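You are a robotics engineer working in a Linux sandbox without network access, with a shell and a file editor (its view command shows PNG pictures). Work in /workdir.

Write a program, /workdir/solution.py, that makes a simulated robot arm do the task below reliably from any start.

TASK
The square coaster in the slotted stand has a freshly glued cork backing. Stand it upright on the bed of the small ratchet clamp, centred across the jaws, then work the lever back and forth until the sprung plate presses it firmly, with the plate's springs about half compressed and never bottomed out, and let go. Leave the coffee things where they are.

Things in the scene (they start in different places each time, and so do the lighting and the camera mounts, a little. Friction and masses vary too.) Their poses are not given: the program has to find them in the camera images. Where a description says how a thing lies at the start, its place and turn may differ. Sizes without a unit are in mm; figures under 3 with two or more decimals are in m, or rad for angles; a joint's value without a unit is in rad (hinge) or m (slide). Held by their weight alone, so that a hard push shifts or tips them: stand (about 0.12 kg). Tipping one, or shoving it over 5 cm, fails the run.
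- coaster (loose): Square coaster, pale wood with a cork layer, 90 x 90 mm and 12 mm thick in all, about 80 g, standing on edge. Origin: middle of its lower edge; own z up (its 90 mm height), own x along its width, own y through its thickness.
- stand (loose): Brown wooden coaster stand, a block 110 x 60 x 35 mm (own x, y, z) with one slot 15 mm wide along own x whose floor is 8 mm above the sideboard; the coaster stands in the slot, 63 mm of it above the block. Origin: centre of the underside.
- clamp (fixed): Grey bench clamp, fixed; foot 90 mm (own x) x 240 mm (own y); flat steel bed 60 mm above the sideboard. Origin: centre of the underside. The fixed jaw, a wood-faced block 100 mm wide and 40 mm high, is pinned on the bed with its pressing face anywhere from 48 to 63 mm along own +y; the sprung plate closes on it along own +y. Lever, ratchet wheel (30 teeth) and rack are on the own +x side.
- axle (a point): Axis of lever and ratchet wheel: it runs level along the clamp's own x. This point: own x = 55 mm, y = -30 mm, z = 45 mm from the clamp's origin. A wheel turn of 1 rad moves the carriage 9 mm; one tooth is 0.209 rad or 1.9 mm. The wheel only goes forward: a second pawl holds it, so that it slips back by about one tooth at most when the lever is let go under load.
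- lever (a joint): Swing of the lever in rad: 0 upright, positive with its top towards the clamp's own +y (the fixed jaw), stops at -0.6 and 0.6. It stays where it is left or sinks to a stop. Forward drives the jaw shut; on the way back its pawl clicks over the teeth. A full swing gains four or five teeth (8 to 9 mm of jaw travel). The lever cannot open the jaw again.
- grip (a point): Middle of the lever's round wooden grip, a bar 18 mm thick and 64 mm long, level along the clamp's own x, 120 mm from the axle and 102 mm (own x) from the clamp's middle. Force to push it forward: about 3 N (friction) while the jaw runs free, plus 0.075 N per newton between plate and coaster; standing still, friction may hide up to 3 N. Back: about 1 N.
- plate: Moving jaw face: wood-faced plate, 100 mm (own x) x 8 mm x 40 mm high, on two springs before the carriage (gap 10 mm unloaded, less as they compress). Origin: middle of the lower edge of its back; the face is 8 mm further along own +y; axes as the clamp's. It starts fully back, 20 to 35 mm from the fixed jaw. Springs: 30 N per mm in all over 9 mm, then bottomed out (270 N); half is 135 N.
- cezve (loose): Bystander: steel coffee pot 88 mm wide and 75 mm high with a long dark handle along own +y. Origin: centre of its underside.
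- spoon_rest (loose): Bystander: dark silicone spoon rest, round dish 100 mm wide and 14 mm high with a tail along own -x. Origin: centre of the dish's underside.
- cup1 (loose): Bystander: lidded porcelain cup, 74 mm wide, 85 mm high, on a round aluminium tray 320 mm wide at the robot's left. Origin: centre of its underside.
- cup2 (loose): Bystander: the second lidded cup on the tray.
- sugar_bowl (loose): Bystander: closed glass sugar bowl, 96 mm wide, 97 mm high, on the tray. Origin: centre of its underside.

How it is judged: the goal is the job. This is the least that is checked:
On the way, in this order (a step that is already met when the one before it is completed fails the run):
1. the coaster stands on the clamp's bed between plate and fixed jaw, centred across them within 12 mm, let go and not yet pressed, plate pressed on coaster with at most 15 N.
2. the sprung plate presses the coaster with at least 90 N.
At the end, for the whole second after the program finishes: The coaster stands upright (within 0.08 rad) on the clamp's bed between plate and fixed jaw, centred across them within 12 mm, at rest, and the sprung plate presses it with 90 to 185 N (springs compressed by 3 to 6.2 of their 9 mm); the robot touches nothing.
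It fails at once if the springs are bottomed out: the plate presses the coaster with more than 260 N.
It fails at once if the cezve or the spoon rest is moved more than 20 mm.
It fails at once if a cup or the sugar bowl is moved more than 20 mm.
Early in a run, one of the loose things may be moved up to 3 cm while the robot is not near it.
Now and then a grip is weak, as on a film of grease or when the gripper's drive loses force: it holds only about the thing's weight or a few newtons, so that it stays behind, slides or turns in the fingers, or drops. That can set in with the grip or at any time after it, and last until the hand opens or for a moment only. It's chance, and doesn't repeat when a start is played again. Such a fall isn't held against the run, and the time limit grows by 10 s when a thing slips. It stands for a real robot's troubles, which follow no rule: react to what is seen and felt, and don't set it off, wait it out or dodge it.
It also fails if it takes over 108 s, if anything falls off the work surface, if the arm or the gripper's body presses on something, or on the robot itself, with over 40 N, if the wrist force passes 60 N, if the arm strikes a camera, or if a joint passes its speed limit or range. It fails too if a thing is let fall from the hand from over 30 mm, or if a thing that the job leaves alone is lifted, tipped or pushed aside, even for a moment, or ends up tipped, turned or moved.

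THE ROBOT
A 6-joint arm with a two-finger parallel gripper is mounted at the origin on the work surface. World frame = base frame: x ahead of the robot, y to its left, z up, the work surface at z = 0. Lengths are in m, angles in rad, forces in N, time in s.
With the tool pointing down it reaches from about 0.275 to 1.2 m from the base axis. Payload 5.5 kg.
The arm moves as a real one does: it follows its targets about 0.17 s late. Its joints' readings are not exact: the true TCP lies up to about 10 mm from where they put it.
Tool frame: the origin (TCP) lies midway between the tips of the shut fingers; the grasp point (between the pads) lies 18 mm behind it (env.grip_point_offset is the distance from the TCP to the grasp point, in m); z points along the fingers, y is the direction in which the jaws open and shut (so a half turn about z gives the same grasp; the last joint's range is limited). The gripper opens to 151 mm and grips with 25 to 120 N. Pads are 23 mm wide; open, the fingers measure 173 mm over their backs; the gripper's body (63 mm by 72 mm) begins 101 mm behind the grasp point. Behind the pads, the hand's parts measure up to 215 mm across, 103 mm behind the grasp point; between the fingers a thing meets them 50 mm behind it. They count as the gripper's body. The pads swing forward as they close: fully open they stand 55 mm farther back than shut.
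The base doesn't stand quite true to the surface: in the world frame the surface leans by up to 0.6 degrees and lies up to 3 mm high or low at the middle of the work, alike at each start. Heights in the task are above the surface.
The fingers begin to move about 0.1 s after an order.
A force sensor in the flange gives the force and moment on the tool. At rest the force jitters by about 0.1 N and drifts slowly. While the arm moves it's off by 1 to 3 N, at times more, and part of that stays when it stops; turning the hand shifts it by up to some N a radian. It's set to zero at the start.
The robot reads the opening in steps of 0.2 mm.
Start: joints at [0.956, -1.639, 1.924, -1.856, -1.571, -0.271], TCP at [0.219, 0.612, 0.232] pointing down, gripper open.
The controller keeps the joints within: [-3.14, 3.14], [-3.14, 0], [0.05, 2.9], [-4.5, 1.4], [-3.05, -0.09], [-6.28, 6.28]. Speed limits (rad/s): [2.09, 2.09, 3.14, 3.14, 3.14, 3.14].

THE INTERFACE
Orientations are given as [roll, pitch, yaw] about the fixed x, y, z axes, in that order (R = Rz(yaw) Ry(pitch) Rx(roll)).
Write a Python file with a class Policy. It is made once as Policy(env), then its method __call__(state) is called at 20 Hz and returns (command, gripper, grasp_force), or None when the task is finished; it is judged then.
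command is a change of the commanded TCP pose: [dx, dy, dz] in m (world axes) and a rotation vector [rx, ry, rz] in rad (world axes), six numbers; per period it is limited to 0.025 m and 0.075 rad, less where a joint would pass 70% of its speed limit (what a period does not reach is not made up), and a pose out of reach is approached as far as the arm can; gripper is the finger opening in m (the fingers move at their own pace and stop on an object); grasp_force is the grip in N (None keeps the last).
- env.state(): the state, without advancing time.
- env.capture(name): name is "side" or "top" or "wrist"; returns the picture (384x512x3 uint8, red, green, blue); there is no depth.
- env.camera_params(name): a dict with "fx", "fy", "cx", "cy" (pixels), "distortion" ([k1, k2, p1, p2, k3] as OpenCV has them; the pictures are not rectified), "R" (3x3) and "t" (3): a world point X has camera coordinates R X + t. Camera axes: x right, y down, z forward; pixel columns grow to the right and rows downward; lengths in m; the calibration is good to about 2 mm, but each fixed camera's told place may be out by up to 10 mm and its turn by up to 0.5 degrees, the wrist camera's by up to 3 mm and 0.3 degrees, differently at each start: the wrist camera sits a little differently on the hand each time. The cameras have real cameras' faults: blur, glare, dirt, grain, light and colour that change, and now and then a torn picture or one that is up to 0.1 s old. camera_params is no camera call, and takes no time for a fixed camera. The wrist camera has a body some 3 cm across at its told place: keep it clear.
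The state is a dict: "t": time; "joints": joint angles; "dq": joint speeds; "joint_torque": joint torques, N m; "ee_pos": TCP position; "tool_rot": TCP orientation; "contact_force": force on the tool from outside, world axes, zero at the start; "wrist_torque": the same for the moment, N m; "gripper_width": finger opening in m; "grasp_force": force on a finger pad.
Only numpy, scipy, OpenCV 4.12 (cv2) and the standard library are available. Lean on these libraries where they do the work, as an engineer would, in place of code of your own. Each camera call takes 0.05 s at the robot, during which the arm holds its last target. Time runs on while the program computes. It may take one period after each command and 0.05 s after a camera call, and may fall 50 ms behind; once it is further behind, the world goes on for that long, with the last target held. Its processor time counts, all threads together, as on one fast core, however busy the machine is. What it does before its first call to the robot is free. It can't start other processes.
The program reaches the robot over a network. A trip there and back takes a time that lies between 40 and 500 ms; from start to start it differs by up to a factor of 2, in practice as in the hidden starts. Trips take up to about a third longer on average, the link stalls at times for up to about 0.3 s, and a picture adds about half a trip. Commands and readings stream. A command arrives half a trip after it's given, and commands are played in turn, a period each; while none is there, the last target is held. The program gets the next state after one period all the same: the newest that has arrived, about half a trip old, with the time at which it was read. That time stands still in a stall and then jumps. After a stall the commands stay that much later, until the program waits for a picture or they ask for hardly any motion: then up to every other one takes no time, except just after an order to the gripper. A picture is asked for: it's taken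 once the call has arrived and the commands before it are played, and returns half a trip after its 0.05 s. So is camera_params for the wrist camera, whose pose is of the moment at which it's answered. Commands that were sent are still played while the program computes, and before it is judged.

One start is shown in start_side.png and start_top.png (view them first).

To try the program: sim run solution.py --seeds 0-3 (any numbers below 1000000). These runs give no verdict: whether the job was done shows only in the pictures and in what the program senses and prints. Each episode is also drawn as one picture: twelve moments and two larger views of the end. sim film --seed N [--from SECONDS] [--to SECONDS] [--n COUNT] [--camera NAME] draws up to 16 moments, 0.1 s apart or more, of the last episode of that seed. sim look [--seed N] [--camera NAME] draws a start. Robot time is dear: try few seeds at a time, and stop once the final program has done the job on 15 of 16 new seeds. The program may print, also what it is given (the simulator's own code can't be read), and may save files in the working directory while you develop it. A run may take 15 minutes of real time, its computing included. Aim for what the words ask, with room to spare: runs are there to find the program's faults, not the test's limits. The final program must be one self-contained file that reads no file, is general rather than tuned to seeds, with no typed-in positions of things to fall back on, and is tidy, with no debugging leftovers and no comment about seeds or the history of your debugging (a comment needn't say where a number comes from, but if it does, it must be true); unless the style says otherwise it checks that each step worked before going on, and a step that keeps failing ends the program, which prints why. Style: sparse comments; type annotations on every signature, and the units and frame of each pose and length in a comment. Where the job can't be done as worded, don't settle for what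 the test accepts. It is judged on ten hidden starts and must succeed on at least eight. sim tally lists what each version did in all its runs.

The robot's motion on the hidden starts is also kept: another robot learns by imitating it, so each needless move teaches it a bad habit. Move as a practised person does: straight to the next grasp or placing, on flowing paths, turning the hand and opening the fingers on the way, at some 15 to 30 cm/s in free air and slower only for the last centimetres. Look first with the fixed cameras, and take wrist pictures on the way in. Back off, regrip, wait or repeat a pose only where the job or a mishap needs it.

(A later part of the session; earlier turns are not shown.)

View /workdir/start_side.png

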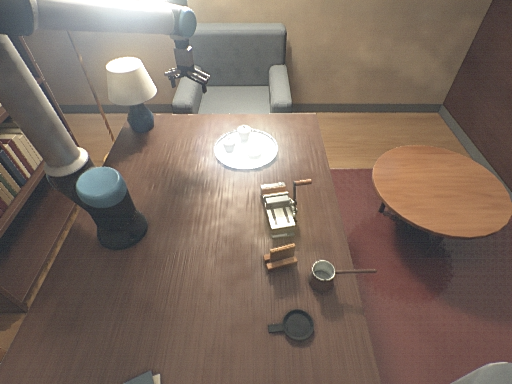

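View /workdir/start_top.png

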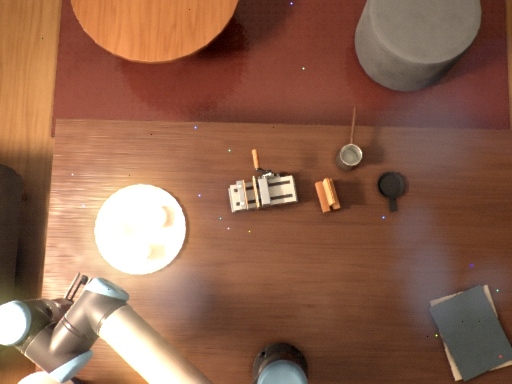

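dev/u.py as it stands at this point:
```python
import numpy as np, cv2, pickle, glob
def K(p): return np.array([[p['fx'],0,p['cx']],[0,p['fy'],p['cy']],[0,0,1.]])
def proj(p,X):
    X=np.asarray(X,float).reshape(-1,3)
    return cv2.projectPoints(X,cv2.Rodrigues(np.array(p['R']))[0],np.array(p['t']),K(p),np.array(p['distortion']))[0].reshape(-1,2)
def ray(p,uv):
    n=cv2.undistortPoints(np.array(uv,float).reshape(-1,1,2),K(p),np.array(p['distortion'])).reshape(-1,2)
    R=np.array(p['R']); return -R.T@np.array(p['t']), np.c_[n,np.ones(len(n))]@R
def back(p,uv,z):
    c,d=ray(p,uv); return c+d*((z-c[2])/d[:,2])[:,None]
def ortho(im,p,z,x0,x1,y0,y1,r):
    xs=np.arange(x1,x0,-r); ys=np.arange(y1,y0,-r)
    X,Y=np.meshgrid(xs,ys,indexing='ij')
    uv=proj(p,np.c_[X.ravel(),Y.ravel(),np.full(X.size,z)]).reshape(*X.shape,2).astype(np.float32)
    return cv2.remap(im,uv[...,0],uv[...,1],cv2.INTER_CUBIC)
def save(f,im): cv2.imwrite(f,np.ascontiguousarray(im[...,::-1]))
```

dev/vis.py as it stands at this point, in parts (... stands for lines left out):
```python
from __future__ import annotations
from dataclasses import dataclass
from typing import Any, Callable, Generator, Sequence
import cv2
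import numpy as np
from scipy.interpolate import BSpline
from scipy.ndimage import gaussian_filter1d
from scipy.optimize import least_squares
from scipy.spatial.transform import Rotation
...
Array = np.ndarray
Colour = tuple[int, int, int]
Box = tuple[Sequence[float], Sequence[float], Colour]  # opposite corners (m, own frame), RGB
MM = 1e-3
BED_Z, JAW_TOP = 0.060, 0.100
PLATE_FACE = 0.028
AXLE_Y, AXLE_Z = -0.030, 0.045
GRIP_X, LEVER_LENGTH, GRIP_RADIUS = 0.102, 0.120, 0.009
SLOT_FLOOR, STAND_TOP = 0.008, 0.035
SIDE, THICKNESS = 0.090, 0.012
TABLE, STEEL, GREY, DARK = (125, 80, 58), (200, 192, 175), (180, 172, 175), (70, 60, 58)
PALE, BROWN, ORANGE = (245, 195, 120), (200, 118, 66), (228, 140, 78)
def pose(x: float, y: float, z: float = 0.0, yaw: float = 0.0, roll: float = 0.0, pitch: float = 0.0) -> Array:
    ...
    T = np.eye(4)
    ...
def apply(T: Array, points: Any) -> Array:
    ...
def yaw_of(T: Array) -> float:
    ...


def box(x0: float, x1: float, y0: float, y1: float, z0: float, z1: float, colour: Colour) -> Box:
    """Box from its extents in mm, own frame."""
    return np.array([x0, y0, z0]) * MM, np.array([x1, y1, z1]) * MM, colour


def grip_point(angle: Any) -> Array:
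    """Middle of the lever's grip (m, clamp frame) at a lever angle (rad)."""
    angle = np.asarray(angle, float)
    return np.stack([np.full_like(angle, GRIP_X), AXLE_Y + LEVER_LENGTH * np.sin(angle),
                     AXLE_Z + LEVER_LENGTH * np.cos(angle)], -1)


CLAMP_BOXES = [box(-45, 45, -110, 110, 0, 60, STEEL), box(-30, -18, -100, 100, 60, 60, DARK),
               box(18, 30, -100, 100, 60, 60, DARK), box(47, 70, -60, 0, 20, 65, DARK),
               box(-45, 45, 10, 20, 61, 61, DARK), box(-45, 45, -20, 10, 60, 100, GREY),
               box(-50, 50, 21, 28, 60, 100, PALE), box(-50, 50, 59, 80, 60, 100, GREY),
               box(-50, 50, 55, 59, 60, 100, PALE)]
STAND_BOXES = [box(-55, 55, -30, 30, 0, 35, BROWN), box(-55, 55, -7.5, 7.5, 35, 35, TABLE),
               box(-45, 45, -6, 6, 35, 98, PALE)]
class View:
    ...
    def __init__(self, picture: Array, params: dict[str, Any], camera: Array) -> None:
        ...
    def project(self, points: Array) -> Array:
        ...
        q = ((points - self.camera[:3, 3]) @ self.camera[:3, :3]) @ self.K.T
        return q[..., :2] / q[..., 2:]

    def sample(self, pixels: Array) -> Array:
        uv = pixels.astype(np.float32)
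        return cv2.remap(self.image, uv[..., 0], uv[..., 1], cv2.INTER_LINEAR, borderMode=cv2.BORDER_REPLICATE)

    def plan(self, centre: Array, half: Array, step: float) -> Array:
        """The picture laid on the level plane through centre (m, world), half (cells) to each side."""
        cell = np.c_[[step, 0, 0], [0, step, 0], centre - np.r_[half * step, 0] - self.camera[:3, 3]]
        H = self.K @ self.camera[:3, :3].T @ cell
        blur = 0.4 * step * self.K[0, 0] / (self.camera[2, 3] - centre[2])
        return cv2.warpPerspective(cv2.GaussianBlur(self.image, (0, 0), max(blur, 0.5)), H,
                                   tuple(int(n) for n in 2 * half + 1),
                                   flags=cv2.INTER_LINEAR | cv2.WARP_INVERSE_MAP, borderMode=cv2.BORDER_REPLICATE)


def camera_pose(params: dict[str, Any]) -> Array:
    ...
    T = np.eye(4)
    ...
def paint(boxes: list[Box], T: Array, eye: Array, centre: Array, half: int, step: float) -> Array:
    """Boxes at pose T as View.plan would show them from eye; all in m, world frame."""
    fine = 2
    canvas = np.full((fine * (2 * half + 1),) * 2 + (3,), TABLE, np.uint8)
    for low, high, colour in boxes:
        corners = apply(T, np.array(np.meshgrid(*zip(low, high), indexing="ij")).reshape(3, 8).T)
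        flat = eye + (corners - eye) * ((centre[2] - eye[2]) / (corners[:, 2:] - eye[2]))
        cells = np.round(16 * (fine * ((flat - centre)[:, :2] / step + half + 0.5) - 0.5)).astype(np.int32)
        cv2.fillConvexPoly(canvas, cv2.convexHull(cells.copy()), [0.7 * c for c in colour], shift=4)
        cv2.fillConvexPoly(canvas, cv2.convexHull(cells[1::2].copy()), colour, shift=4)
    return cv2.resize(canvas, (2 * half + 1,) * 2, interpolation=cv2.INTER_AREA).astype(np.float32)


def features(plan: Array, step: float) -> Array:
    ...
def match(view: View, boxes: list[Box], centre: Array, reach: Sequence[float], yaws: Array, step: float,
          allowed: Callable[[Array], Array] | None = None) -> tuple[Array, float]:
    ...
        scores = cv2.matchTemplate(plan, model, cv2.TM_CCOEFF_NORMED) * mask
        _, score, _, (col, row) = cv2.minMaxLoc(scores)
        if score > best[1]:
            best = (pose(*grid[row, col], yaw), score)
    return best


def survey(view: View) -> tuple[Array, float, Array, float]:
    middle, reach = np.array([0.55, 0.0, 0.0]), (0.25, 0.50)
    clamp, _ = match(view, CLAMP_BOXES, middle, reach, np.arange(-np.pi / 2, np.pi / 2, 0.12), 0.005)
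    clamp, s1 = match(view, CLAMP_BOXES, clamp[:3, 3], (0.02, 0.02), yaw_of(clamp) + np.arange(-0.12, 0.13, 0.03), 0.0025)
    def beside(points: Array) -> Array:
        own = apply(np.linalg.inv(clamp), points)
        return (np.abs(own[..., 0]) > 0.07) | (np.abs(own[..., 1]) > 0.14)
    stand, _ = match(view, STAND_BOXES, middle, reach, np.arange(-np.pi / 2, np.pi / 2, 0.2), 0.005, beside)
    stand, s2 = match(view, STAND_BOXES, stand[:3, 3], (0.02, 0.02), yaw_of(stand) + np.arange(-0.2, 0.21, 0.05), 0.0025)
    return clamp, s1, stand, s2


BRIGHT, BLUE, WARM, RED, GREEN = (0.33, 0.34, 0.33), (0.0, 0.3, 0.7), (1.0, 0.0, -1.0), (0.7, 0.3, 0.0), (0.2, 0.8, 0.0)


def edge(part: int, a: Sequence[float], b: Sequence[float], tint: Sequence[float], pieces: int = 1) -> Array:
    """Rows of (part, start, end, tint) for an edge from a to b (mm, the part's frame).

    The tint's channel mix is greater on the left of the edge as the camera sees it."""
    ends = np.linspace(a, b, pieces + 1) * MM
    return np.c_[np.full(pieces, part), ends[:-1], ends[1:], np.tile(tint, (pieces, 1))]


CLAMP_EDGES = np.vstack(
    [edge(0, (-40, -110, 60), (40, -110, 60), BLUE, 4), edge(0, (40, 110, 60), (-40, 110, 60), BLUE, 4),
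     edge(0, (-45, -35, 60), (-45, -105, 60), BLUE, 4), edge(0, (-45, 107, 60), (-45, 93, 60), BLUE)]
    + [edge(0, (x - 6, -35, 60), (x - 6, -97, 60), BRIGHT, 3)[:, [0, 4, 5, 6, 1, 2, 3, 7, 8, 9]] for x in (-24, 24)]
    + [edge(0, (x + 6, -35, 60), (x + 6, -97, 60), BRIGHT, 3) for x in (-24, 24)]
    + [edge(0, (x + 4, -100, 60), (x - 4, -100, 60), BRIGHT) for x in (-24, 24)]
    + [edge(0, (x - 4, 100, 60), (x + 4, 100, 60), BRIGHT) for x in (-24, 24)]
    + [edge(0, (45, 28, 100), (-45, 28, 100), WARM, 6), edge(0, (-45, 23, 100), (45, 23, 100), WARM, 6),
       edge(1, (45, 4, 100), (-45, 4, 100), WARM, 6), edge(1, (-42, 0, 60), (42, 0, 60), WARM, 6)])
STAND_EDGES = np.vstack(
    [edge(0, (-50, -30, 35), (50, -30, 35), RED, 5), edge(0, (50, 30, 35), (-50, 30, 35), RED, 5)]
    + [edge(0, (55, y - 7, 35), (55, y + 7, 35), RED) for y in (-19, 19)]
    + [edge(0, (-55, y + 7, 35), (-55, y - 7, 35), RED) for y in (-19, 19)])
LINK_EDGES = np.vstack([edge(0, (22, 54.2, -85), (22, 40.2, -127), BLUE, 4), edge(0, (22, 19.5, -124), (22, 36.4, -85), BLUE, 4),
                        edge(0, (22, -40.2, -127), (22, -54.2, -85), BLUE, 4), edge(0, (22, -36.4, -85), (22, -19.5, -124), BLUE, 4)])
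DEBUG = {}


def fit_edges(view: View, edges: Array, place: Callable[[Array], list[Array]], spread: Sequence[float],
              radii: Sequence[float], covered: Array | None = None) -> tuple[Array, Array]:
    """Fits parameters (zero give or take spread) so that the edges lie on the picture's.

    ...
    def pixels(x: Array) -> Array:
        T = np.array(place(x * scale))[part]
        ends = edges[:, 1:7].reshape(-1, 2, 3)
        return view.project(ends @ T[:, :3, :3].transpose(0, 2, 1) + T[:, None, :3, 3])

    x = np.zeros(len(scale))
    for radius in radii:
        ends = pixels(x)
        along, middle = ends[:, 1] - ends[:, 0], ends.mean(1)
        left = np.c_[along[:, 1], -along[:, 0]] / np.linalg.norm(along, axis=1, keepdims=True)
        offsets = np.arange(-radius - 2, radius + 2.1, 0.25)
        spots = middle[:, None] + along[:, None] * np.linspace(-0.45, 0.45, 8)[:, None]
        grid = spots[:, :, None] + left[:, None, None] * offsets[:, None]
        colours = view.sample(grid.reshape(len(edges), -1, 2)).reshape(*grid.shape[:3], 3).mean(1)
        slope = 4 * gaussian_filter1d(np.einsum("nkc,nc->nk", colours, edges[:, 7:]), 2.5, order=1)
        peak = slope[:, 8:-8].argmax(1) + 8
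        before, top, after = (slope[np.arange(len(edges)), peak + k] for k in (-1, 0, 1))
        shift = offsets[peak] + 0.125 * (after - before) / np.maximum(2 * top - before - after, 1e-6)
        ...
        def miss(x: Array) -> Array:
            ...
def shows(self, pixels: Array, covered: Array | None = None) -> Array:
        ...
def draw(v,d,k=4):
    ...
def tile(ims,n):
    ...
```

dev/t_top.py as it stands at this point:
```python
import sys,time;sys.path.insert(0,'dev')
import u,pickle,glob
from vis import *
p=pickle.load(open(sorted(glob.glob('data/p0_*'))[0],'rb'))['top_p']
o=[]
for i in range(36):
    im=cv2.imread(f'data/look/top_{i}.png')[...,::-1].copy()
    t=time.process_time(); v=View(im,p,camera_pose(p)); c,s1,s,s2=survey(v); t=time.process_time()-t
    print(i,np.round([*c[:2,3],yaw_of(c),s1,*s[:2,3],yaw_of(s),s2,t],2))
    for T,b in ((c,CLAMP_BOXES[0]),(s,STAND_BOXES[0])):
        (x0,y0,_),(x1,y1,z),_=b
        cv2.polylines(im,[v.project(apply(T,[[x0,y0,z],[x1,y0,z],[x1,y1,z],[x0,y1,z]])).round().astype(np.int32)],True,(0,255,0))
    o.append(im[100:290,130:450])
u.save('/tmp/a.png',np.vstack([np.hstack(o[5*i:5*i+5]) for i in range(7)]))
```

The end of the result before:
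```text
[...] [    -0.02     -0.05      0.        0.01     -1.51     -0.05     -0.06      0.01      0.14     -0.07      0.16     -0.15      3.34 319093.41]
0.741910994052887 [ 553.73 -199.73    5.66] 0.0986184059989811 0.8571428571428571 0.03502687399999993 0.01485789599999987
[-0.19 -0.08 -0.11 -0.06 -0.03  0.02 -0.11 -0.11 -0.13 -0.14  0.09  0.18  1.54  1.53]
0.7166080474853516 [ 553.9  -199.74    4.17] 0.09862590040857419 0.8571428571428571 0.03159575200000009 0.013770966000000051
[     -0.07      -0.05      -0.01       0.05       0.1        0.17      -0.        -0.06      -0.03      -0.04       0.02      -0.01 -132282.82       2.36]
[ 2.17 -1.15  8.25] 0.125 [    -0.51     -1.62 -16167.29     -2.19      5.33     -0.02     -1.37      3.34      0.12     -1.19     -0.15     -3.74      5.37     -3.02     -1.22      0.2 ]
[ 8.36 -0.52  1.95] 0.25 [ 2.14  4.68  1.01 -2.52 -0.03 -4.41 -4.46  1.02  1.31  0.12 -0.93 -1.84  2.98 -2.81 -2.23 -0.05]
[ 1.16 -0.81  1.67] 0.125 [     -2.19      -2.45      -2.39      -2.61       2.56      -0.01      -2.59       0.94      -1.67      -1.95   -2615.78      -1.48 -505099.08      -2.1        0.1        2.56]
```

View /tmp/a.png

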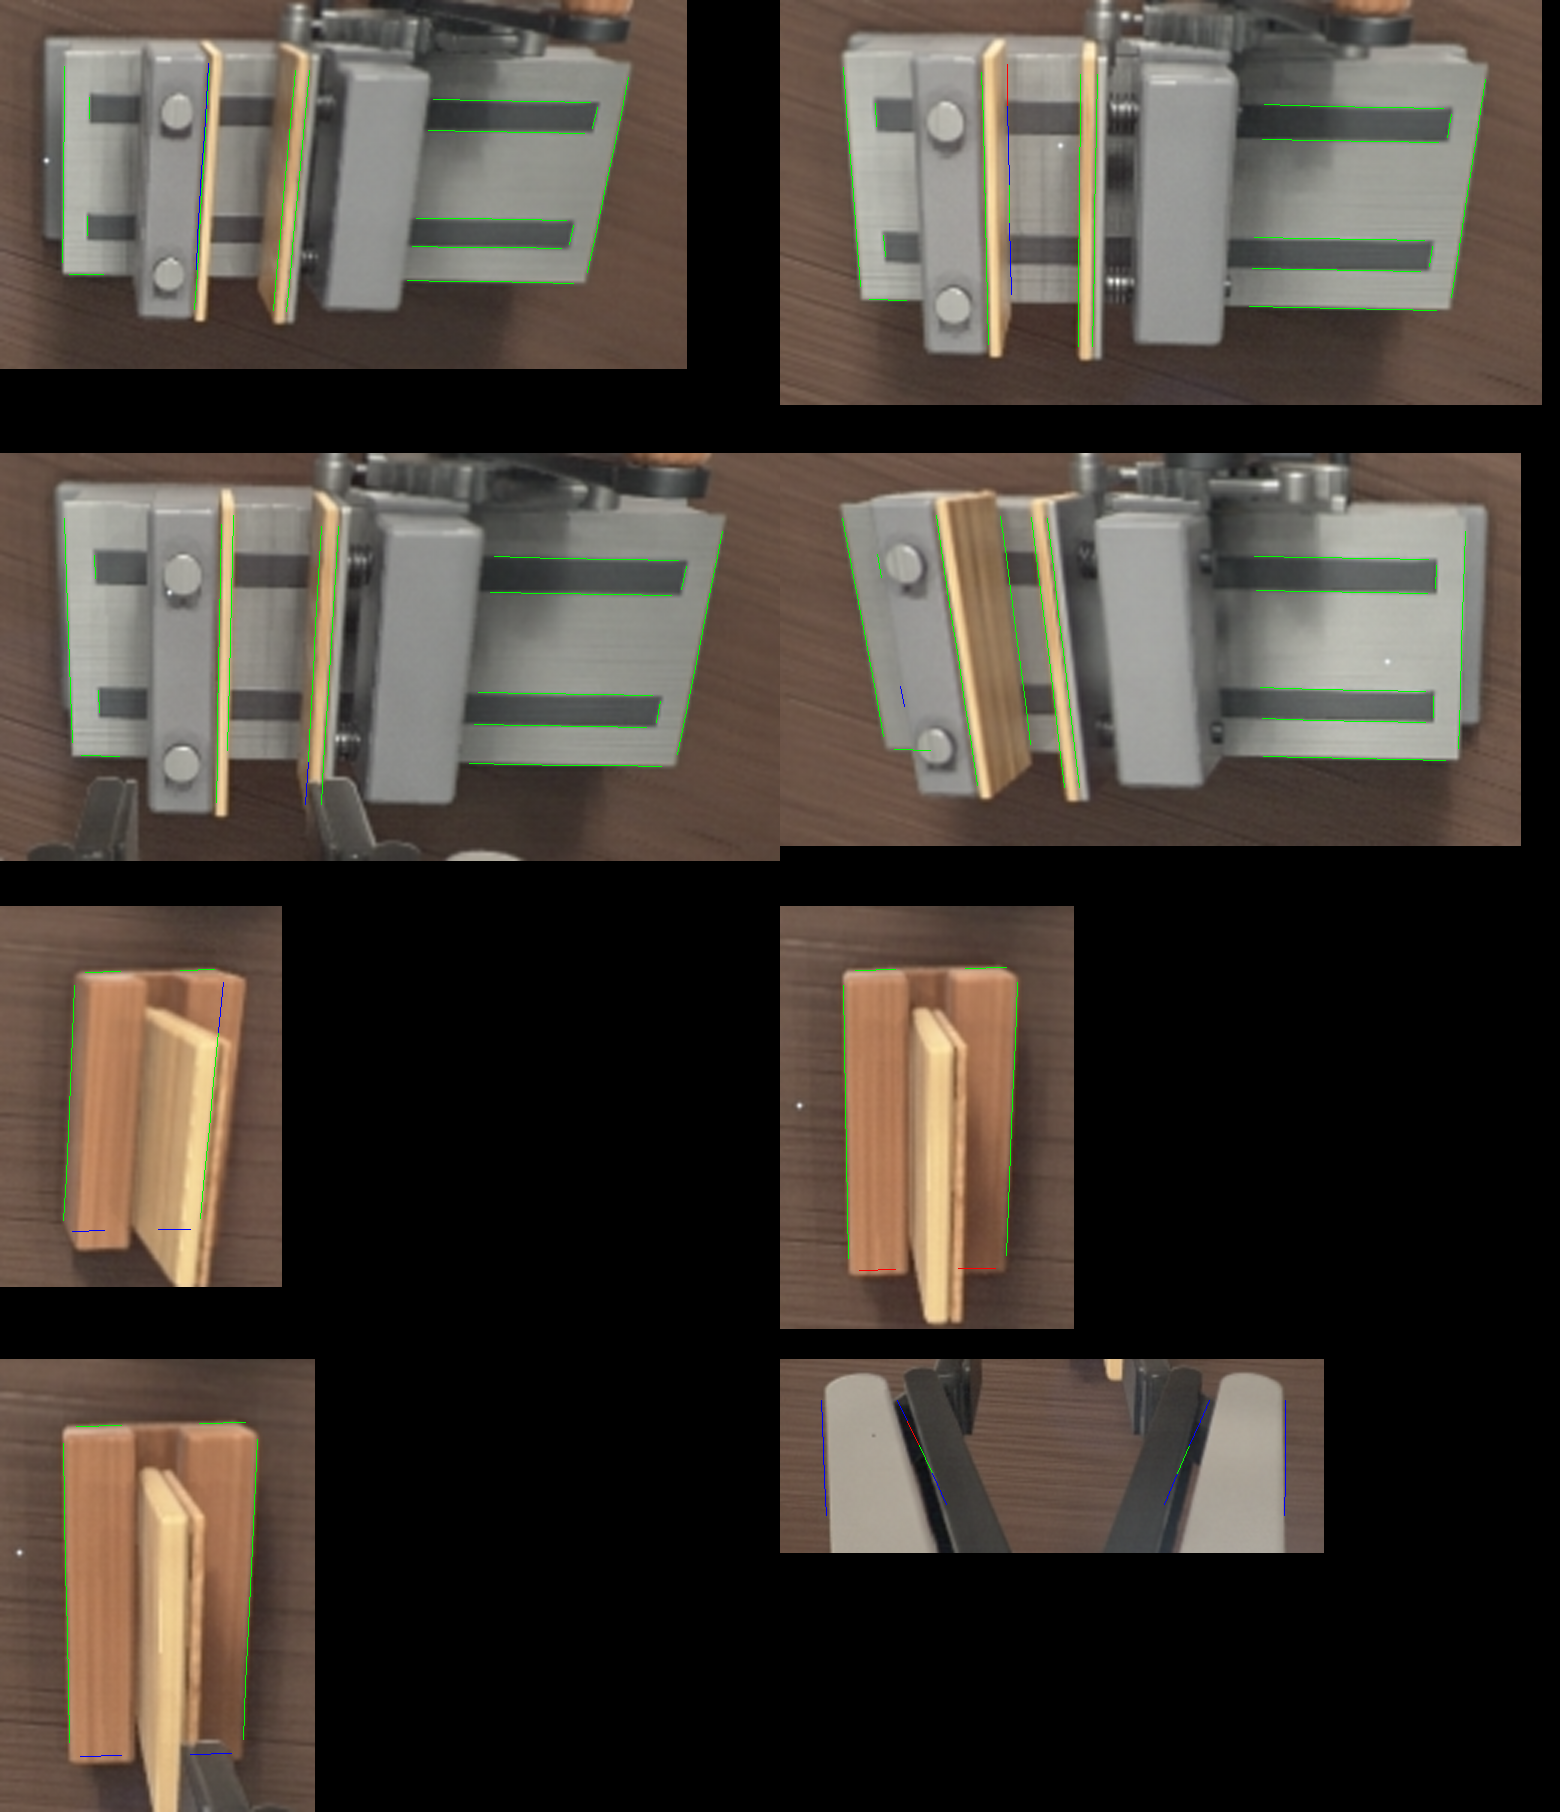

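```bash
cd /workdir; python3 - <<'E'
s=open('dev/vis.py').read()
head=s[:s.index('def survey')]
fit=s[s.index('BRIGHT, BLUE'):s.index('def shows')]
head=head.replace('''    def plan(self''','''    def shows(self, pixels: Array, covered: Array | None) -> Array:
        """Which pixels lie within the picture and outside the covered mask."""
        last = np.array(self.image.shape[1::-1]) - 1
        at = np.clip(np.round(pixels), 0, last).astype(int)
        inside = np.minimum(at, last - at).min(-1) > 6
        return inside if covered is None else inside & (covered[at[..., 1], at[..., 0]] == 0)

    def cover(self, boxes: list[Box], T: Array) -> Array:
        """Mask of what the boxes at pose T (m, world) hide."""
        mask = np.zeros(self.image.shape[:2], np.uint8)
        for low, high, _ in boxes:
            cv2.fillConvexPoly(mask, cv2.convexHull(self.project(apply(T, corners(low, high))).astype(np.int32)), 1)
        return mask

    def plan(self''')
head=head.replace('''def grip_point''','''def corners(low: Sequence[float], high: Sequence[float]) -> Array:
    """A box's corners, those of the top at odd rows."""
    return np.stack(np.meshgrid(*zip(low, high), indexing="ij"), -1).reshape(8, 3)


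def grip_point''')
head=head.replace('''        corners = apply(T, np.array(np.meshgrid(*zip(low, high), indexing="ij")).reshape(3, 8).T)
        flat = eye + (corners - eye) * ((centre[2] - eye[2]) / (corners[:, 2:] - eye[2]))''','''        rays = apply(T, corners(low, high)) - eye
        flat = eye + rays * (centre[2] - eye[2]) / rays[:, 2:]''')
a=fit.index('STAND_EDGES');b=fit.index('DEBUG = {}')
fit=fit[:a]+'''LINK_EDGES = np.vstack([edge(0, (22, 32.6, -147.2), (22, 49.8, -79.4), BLUE, 4), edge(0, (22, 34.4, -79.4), (22, 16.2, -144.1), BLUE, 4),
                        edge(0, (22, -49.8, -79.4), (22, -32.6, -147.2), BLUE, 4), edge(0, (22, -16.2, -144.1), (22, -34.4, -79.4), BLUE, 4)])
'''+fit[b:]
fit=fit.replace("shift = offsets[peak] + 0.125 * (after - before) / np.maximum(2 * top - before - after, 1e-6)","shift = offsets[peak] + 0.125 * np.clip((after - before) / np.maximum(2 * top - before - after, 1e-6), -1, 1)")
rest='''
def locate_stand(view: View, guess: Array) -> tuple[Array, float]:
    rough, score = match(view, STAND_BOXES, guess[:3, 3], (0.065, 0.065), yaw_of(guess) + np.arange(-0.3, 0.31, 0.06), 0.002)
    side = apply(np.linalg.inv(rough), view.camera[:3, 3])[1]
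    edges = np.vstack([edge(0, (-50, -30, 34 * (side > -0.03)), (50, -30, 34 * (side > -0.03)), RED, 5),
                       edge(0, (50, 30, 34 * (side < 0.03)), (-50, 30, 34 * (side < 0.03)), RED, 5),
                       edge(0, (55, -27, 1), (55, 27, 1), RED, 4),
                       edge(0, (-55, 27, 34), (-55, 12, 34), RED), edge(0, (-55, -12, 34), (-55, -27, 34), RED)])
    x, ok = fit_edges(view, edges, lambda x: [rough @ pose(*x)], [0.005, 0.005, 0.008, 0.05], [6, 3, 1.5],
                      view.cover([box(-47, 47, -9, 9, 35, 100, PALE)], rough))
    print("stand", score, ok.mean())
    return rough @ pose(*x), score


def locate_clamp(view: View, guess: Array, covered: Array) -> tuple[Array, float]:
    rough, score = match(view, CLAMP_BOXES, guess[:3, 3], (0.04, 0.04), yaw_of(guess) + np.arange(-0.09, 0.1, 0.03), 0.002)

    def place(x: Array) -> list[Array]:
        clamp = rough @ pose(*x[:6])
        return [clamp, clamp @ pose(0, 0.0555 + x[6])]

    x, ok = fit_edges(view, CLAMP_EDGES, place, [0.005, 0.005, 0.008, 0.03, 0.008, 0.008, 0.008], [9, 4, 2, 1.5], covered)
    print("clamp", score, ok.mean(), x)
    return place(x)[0], 0.0555 + x[6]


def lever_angle(view: View, clamp: Array) -> tuple[float, float]:
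    angles = np.arange(-0.63, 0.631, 0.005)
    middle = apply(clamp, grip_point(angles))
    across = np.cross(middle - view.camera[:3, 3], clamp[:3, 0])
    across /= np.linalg.norm(across, axis=1, keepdims=True)
    offsets = np.array([-13, -11, -7, -4, 0, 4, 7, 11, 13]) * MM
    points = (middle[:, None, None] + across[:, None, None] * offsets[:, None]
              + clamp[:3, 0] * np.linspace(-0.026, 0.020, 12)[:, None, None])
    colours = view.sample(view.project(points).reshape(len(angles), -1, 2)).reshape(*points.shape)
    orange = colours @ [1.0, 0.0, -0.6]
    bar = orange[..., 2:7].mean(-1)
    contrast = np.median(bar - (orange[..., :2].mean(-1) + orange[..., 7:].mean(-1)) / 2, axis=1)
    best = gaussian_filter1d(contrast, 2).argmax()
    return float(angles[best]), float(contrast[best])


def survey(view: View) -> tuple[Array, float, Array, float]:
'''+s[s.index('    middle, reach ='):s.index('BRIGHT, BLUE')]+'''
PERIOD = 0.05
UP = np.array([0.0, 0.0, 1.0])
Steps = Generator[tuple[Array, float, float], None, Any]


def curve(*points: Array) -> Array:
    """Smooth path (m) from the first point to the last that rounds off those between."""
    degree = min(2, len(points) - 1)
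    knots = np.r_[np.zeros(degree), np.linspace(0, 1, len(points) - degree + 1), np.ones(degree)]
    return BSpline(knots, np.array(points), degree)(np.linspace(0, 1, 200))


def timed(path: Array, speed: float, creep: tuple[float, float], least: float) -> tuple[Array, Array]:
    """Points (m) of a path a period apart, and the share done at each."""
    length = np.r_[0, np.cumsum(np.linalg.norm(np.diff(path, axis=0), axis=1))]
    s = np.linspace(0, max(length[-1], 1e-6), 300)
    even = np.stack([np.interp(s, length, c) for c in path.T], 1)
    bend = np.linalg.norm(np.gradient(np.gradient(gaussian_filter1d(even, 2, axis=0, mode="nearest"), s, axis=0), s, axis=0), axis=1)
    bend[:10] = bend[-10:] = 0
    accel = 0.8
    cap = np.minimum(speed, np.sqrt(accel / np.maximum(bend, 1e-6)))
    cap[s > s[-1] - creep[0]] = creep[1]
    cap[[0, -1]] = 0
    v = np.sqrt((cap ** 2 + 2 * accel * np.abs(s[:, None] - s)).min(1))
    t = np.r_[0, np.cumsum(2 * np.diff(s) / (v[1:] + v[:-1]))]
    count = int(np.ceil(max(t[-1], least) / PERIOD))
    at = np.interp(np.linspace(0, t[-1], count + 1), t, s)
    at = np.convolve(np.r_[at, at[-1], at[-1]], [0.25, 0.5, 0.25])[1:count + 3]
    return np.stack([np.interp(at, s, c) for c in even.T], 1), at / s[-1]


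class Policy:
    def __init__(self, env: Any) -> None:
        self.env = env
        self.state = env.state()
        self.position = np.array(self.state["ee_pos"], float)
        self.rotation = Rotation.from_euler("xyz", self.state["tool_rot"])
        self.opening, self.squeeze = self.state["gripper_width"], 40.0
        self.steps = self.job()

    def __call__(self, state: dict[str, Any]) -> tuple[Array, float, float] | None:
        self.state = state
        return next(self.steps, None)

    def tool(self) -> Array:
        roll, pitch, yaw = self.state["tool_rot"]
        return pose(*self.state["ee_pos"], yaw, roll, pitch)

    def hold(self, seconds: float) -> Steps:
        for _ in range(round(seconds / PERIOD)):
            yield np.zeros(6), self.opening, self.squeeze

    def follow(self, path: Array, yaw: float | None = None, speed: float = 0.28, creep: tuple[float, float] = (0, 0),
               until: Callable[[], bool] | None = None) -> Steps:
        start = self.rotation
        turn = np.zeros(3) if yaw is None else (Rotation.from_euler("xyz", [np.pi, 0, yaw]) * start.inv()).as_rotvec()
        points, done = timed(path, speed, creep, 1.8 * np.linalg.norm(turn))
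        for point, share in zip(points, done):
            if until is not None and until():
                return True
            rotation = Rotation.from_rotvec(turn * min(1.0, share / 0.9)) * start
            command = np.r_[point - self.position, (rotation * self.rotation.inv()).as_rotvec()]
            self.position, self.rotation = point, rotation
            yield command, self.opening, self.squeeze
        return False

    def look(self) -> Steps:
        yield from self.hold(0.25)
        picture = self.env.capture("wrist")
        self.state = self.env.state()
        return View(picture, self.lens, self.tool() @ self.mount)

    def job(self) -> Steps:
        params = self.env.camera_params("top")
        top = View(self.env.capture("top"), params, camera_pose(params))
        clamp, _, stand, _ = survey(top)
        self.lens = self.env.camera_params("wrist")
        self.mount = np.linalg.inv(self.tool()) @ camera_pose(self.lens)
        self.opening = 0.04
        over = stand[:3, 3] + 0.2 * UP
        yield from self.follow(curve(self.position, (self.position + over) / 2 + 0.02 * UP, over), yaw_of(stand))
        view = yield from self.look()
        tool = self.tool()
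        x, ok = fit_edges(view, LINK_EDGES, lambda x: [tool @ pose(*x)], [0.003] * 3, [12, 4, 2])
        print("links", x * 1e3, ok.mean())
        self.mount = pose(0, -x[1]) @ self.mount
        view.camera = tool @ self.mount
        stand, _ = locate_stand(view, stand)
        print(stand[:3, 3], yaw_of(stand))
        grasp = apply(stand, [0, 0, 0.098 - 0.034])
        yield from self.follow(curve(self.position, grasp + 0.09 * UP, grasp + 0.04 * UP, grasp), yaw_of(stand), 0.2, (0.015, 0.08))
        self.opening = 0.0
        yield from self.hold(0.3)
        while self.state["grasp_force"] < 5 and self.state["gripper_width"] > 0.005:
            yield from self.hold(0.05)
        over = apply(clamp, [-0.01, -0.005, 0.245 + stand[2, 3]])
        corner = np.r_[self.position[:2], over[2]]
        yield from self.follow(curve(self.position, self.position + 0.06 * UP, corner, corner + 0.2 * (over - corner), over), yaw_of(clamp))
        view = yield from self.look()
        hand = [box(-25, 25, -45, 45, -150, 0, DARK), box(-50, 50, -8, 8, -35, 60, PALE)]
        clamp, jaw = locate_clamp(view, clamp, view.cover(hand, self.tool()))
        angle, contrast = lever_angle(view, clamp)
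        print("jaw", jaw, "lever", angle, contrast, lever_angle(top, clamp))
        place = apply(clamp, [0, jaw - 0.006 - min(0.004, (jaw - 0.04) / 2), BED_Z + 0.056])
        yield from self.follow(curve(self.position, place + 0.09 * UP, place + 0.06 * UP, place + 0.005 * UP), yaw_of(clamp), 0.15)
        yield from self.hold(0.6)
        f0 = self.state["contact_force"][2]
        yield from self.follow(curve(self.position, place - 0.006 * UP), None, 0.004, until=lambda: self.state["contact_force"][2] - f0 > 5)
        print("touch", (self.position - place)[2], (self.state["ee_pos"] - place)[2])
        yield from self.hold(0.5)
        self.opening = 0.036
        yield from self.hold(0.4)
        grip = apply(clamp, grip_point(angle)) - 0.018 * UP
        high = clamp[2, 3] + 0.20
        yield from self.follow(curve(self.position, np.r_[self.position[:2], high], np.r_[grip[:2], high], grip + 0.03 * UP, grip), None, 0.2)
        self.opening = 0.021
        yield from self.hold(0.4)
        self.info = dict(clamp=clamp, jaw=jaw, angle=angle)
        yield from self.lever(clamp, jaw, angle)

    def lever(self, clamp, jaw, angle):
        def arc(a, b):
            path = apply(clamp, grip_point(np.linspace(a, b, 60))) - 0.018 * UP
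            return path
        for k in range(5):
            yield from self.follow(arc(angle, -0.56), None, 0.06)
            yield from self.look()
            f0 = self.state["contact_force"].copy()
            def loaded():
                T = np.linalg.inv(clamp); g = apply(T, self.state["ee_pos"] + 0.018 * UP); a = np.arctan2(g[1] - AXLE_Y, g[2] - AXLE_Z)
                f = T[:3, :3] @ (self.state["contact_force"] - f0)
                return -(f[1] * np.cos(a) - f[2] * np.sin(a)) > 14.5
            stop = yield from self.follow(arc(-0.56, 0.56), None, 0.03, until=loaded)
            g = apply(np.linalg.inv(clamp), self.position + 0.018 * UP); angle = np.arctan2(g[1] - AXLE_Y, g[2] - AXLE_Z)
            yield from self.hold(0.8)
            if stop:
                break
        yield from self.follow(arc(angle, -0.56), None, 0.04)
        yield from self.look()
        self.opening = 0.04
        yield from self.hold(0.3)
        yield from self.follow(curve(self.position, self.position + 0.1 * UP, apply(clamp, [0, 0.03, 0.22])))
        yield from self.look()
'''
open('dev/v1.py','w').write(head+fit+rest)
E
cat > dev/wrap.py <<'E'
import sys,os,pickle,time,importlib
import numpy as np
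sys.path[:0]=['/workdir','/workdir/dev']
sys.dont_write_bytecode=True
M=importlib.import_module(open('/workdir/dev/which').read().strip())
class Env:
    def __init__(s,e,log): s.e=e;s.log=log;s.grip_point_offset=e.grip_point_offset
    def state(s): return s.e.state()
    def camera_params(s,n):
        p=s.e.camera_params(n);s.log['params'][n]=p;return p
    def capture(s,n):
        im=s.e.capture(n);s.log['pics'].append((n,im,s.e.state(),getattr(getattr(s,'p',None),'mount',None)));return im
class Policy:
    def __init__(s,env):
        np.set_printoptions(precision=4,suppress=True,linewidth=200)
        s.log=dict(params={},pics=[],st=[],cmd=[]);s.env=Env(env,s.log);s.p=M.Policy(s.env);s.env.p=s.p;s.name=f'/workdir/data/r_{int(time.time()*1000)}.pkl'
    def dump(s):
        s.log['info']={k:v for k,v in vars(s.p).items() if isinstance(v,(float,int,dict,np.ndarray,list))}
        pickle.dump(s.log,open(s.name,'wb'))
    def __call__(s,st):
        s.log['st'].append(st)
        try: r=s.p(st)
        except Exception:
            s.dump();raise
        s.log['cmd'].append((s.p.position.copy(),None if r is None else r[1]))
        if len(s.log['st'])==1: print(s.name)
        if r is None or len(s.log['st'])%100==0: s.dump()
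        return r
E
echo v1 > dev/which; sim run dev/wrap.py --seeds 1
```

```text
seed 1: ran (42.18 s, 0.24 s of it while the program computed)
  peaks (forces smoothed over 0.04 s; joint_speed as a share of its limit): {'wrist_N': 29.19, 'joint_speed': 0.32}
  printed:
    /workdir/data/r_1799219113714.pkl
    links [ 0.2374 -0.5682  0.0796] 1.0
    stand 0.7441790103912354 0.9375
    [ 0.5519 -0.2007  0.0056] 0.09922978835284894
    clamp 0.539984405040741 0.7358490566037735 [ 0.0015  0.0026  0.009  -0.0079 -0.0005 -0.0083  0.0016]
    jaw 0.057051299497410814 lever -0.09999999999999953 48.10095703124999 (0.07000000000000062, 50.73962402343751)
    touch -0.001488712374581952 -0.00015968748732725357
seed 1 drawn, picture: /workdir/pics/film_4_1.png
1 run
```

View /workdir/pics/film_4_1.png

```bash
cd /workdir; cat > dev/plot.py <<'E'
import cv2,numpy as np
def plot(series,w=1500,h=380,title=''):
    im=np.full((h,w,3),255,np.uint8)
    X=np.concatenate([s[0] for s in series]);Y=np.concatenate([s[1] for s in series])
    x0,x1,y0,y1=X.min(),X.max(),Y.min(),Y.max()+1e-9
    fx=lambda x:(60+(x-x0)/(x1-x0)*(w-70));fy=lambda y:(h-25-(y-y0)/(y1-y0)*(h-40))
    def ticks(a,b,n):
        st=10**np.floor(np.log10((b-a)/n)); st*=min([k for k in (1,2,5,10) if (b-a)/st/k<=n]); return np.arange(np.ceil(a/st),b/st)*st
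    for x in ticks(x0,x1,25): cv2.line(im,(int(fx(x)),0),(int(fx(x)),h-20),(225,)*3);cv2.putText(im,f'{x:.4g}',(int(fx(x))-10,h-5),0,.4,(0,0,0))
    for y in ticks(y0,y1,14): cv2.line(im,(55,int(fy(y))),(w,int(fy(y))),(225,)*3);cv2.putText(im,f'{y:.4g}',(2,int(fy(y))+4),0,.4,(0,0,0))
    C=[(0,0,220),(0,150,0),(220,0,0),(0,150,220),(180,0,180),(150,150,0),(0,0,0)]
    for i,s in enumerate(series): cv2.polylines(im,[np.c_[fx(np.array(s[0])),fy(np.array(s[1]))].astype(np.int32)],False,C[i%7],1,cv2.LINE_AA)
    cv2.putText(im,title,(70,14),0,.5,(0,0,0));return im
E
cat > dev/an.py <<'E'
import sys,glob,pickle;sys.path[:0]=['dev','.']
from plot import *
import u
from vis import *
f=sorted(glob.glob('data/r_*'))[int(sys.argv[1]) if len(sys.argv)>1 else -1];L=pickle.load(open(f,'rb'))
I=L['info'].get('info',L['info']);c=I['clamp'];T=np.linalg.inv(c)
g=lambda k:np.array([s[k] for s in L['st']]);t=g('t');P=apply(T,g('ee_pos')+[0,0,.018]);F=g('contact_force')@c[:3,:3]
a=np.arctan2(P[:,1]-AXLE_Y,P[:,2]-AXLE_Z);m=(np.abs(P[:,0]-GRIP_X)<.004)&(g('gripper_width')<.03)
F0=F[m][0];Ft=-((F-F0)[:,1]*np.cos(a)-(F-F0)[:,2]*np.sin(a))
o=[plot([(t,F[:,i]) for i in range(3)],title='F clamp frame'),plot([(t,g('gripper_width')*1e3),(t,g('grasp_force')),(t[m],a[m]*100)],h=250,title='width, grasp, angle'),plot([(a[m],Ft[m])],h=600,title='Ft vs angle')]
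cv2.imwrite('/tmp/a.png',np.vstack(o))
u.save('/tmp/b.png',tile([p[1] for p in L['pics'][1:]],3))
E
python3 dev/an.py
```

View /tmp/a.png

View /tmp/b.png

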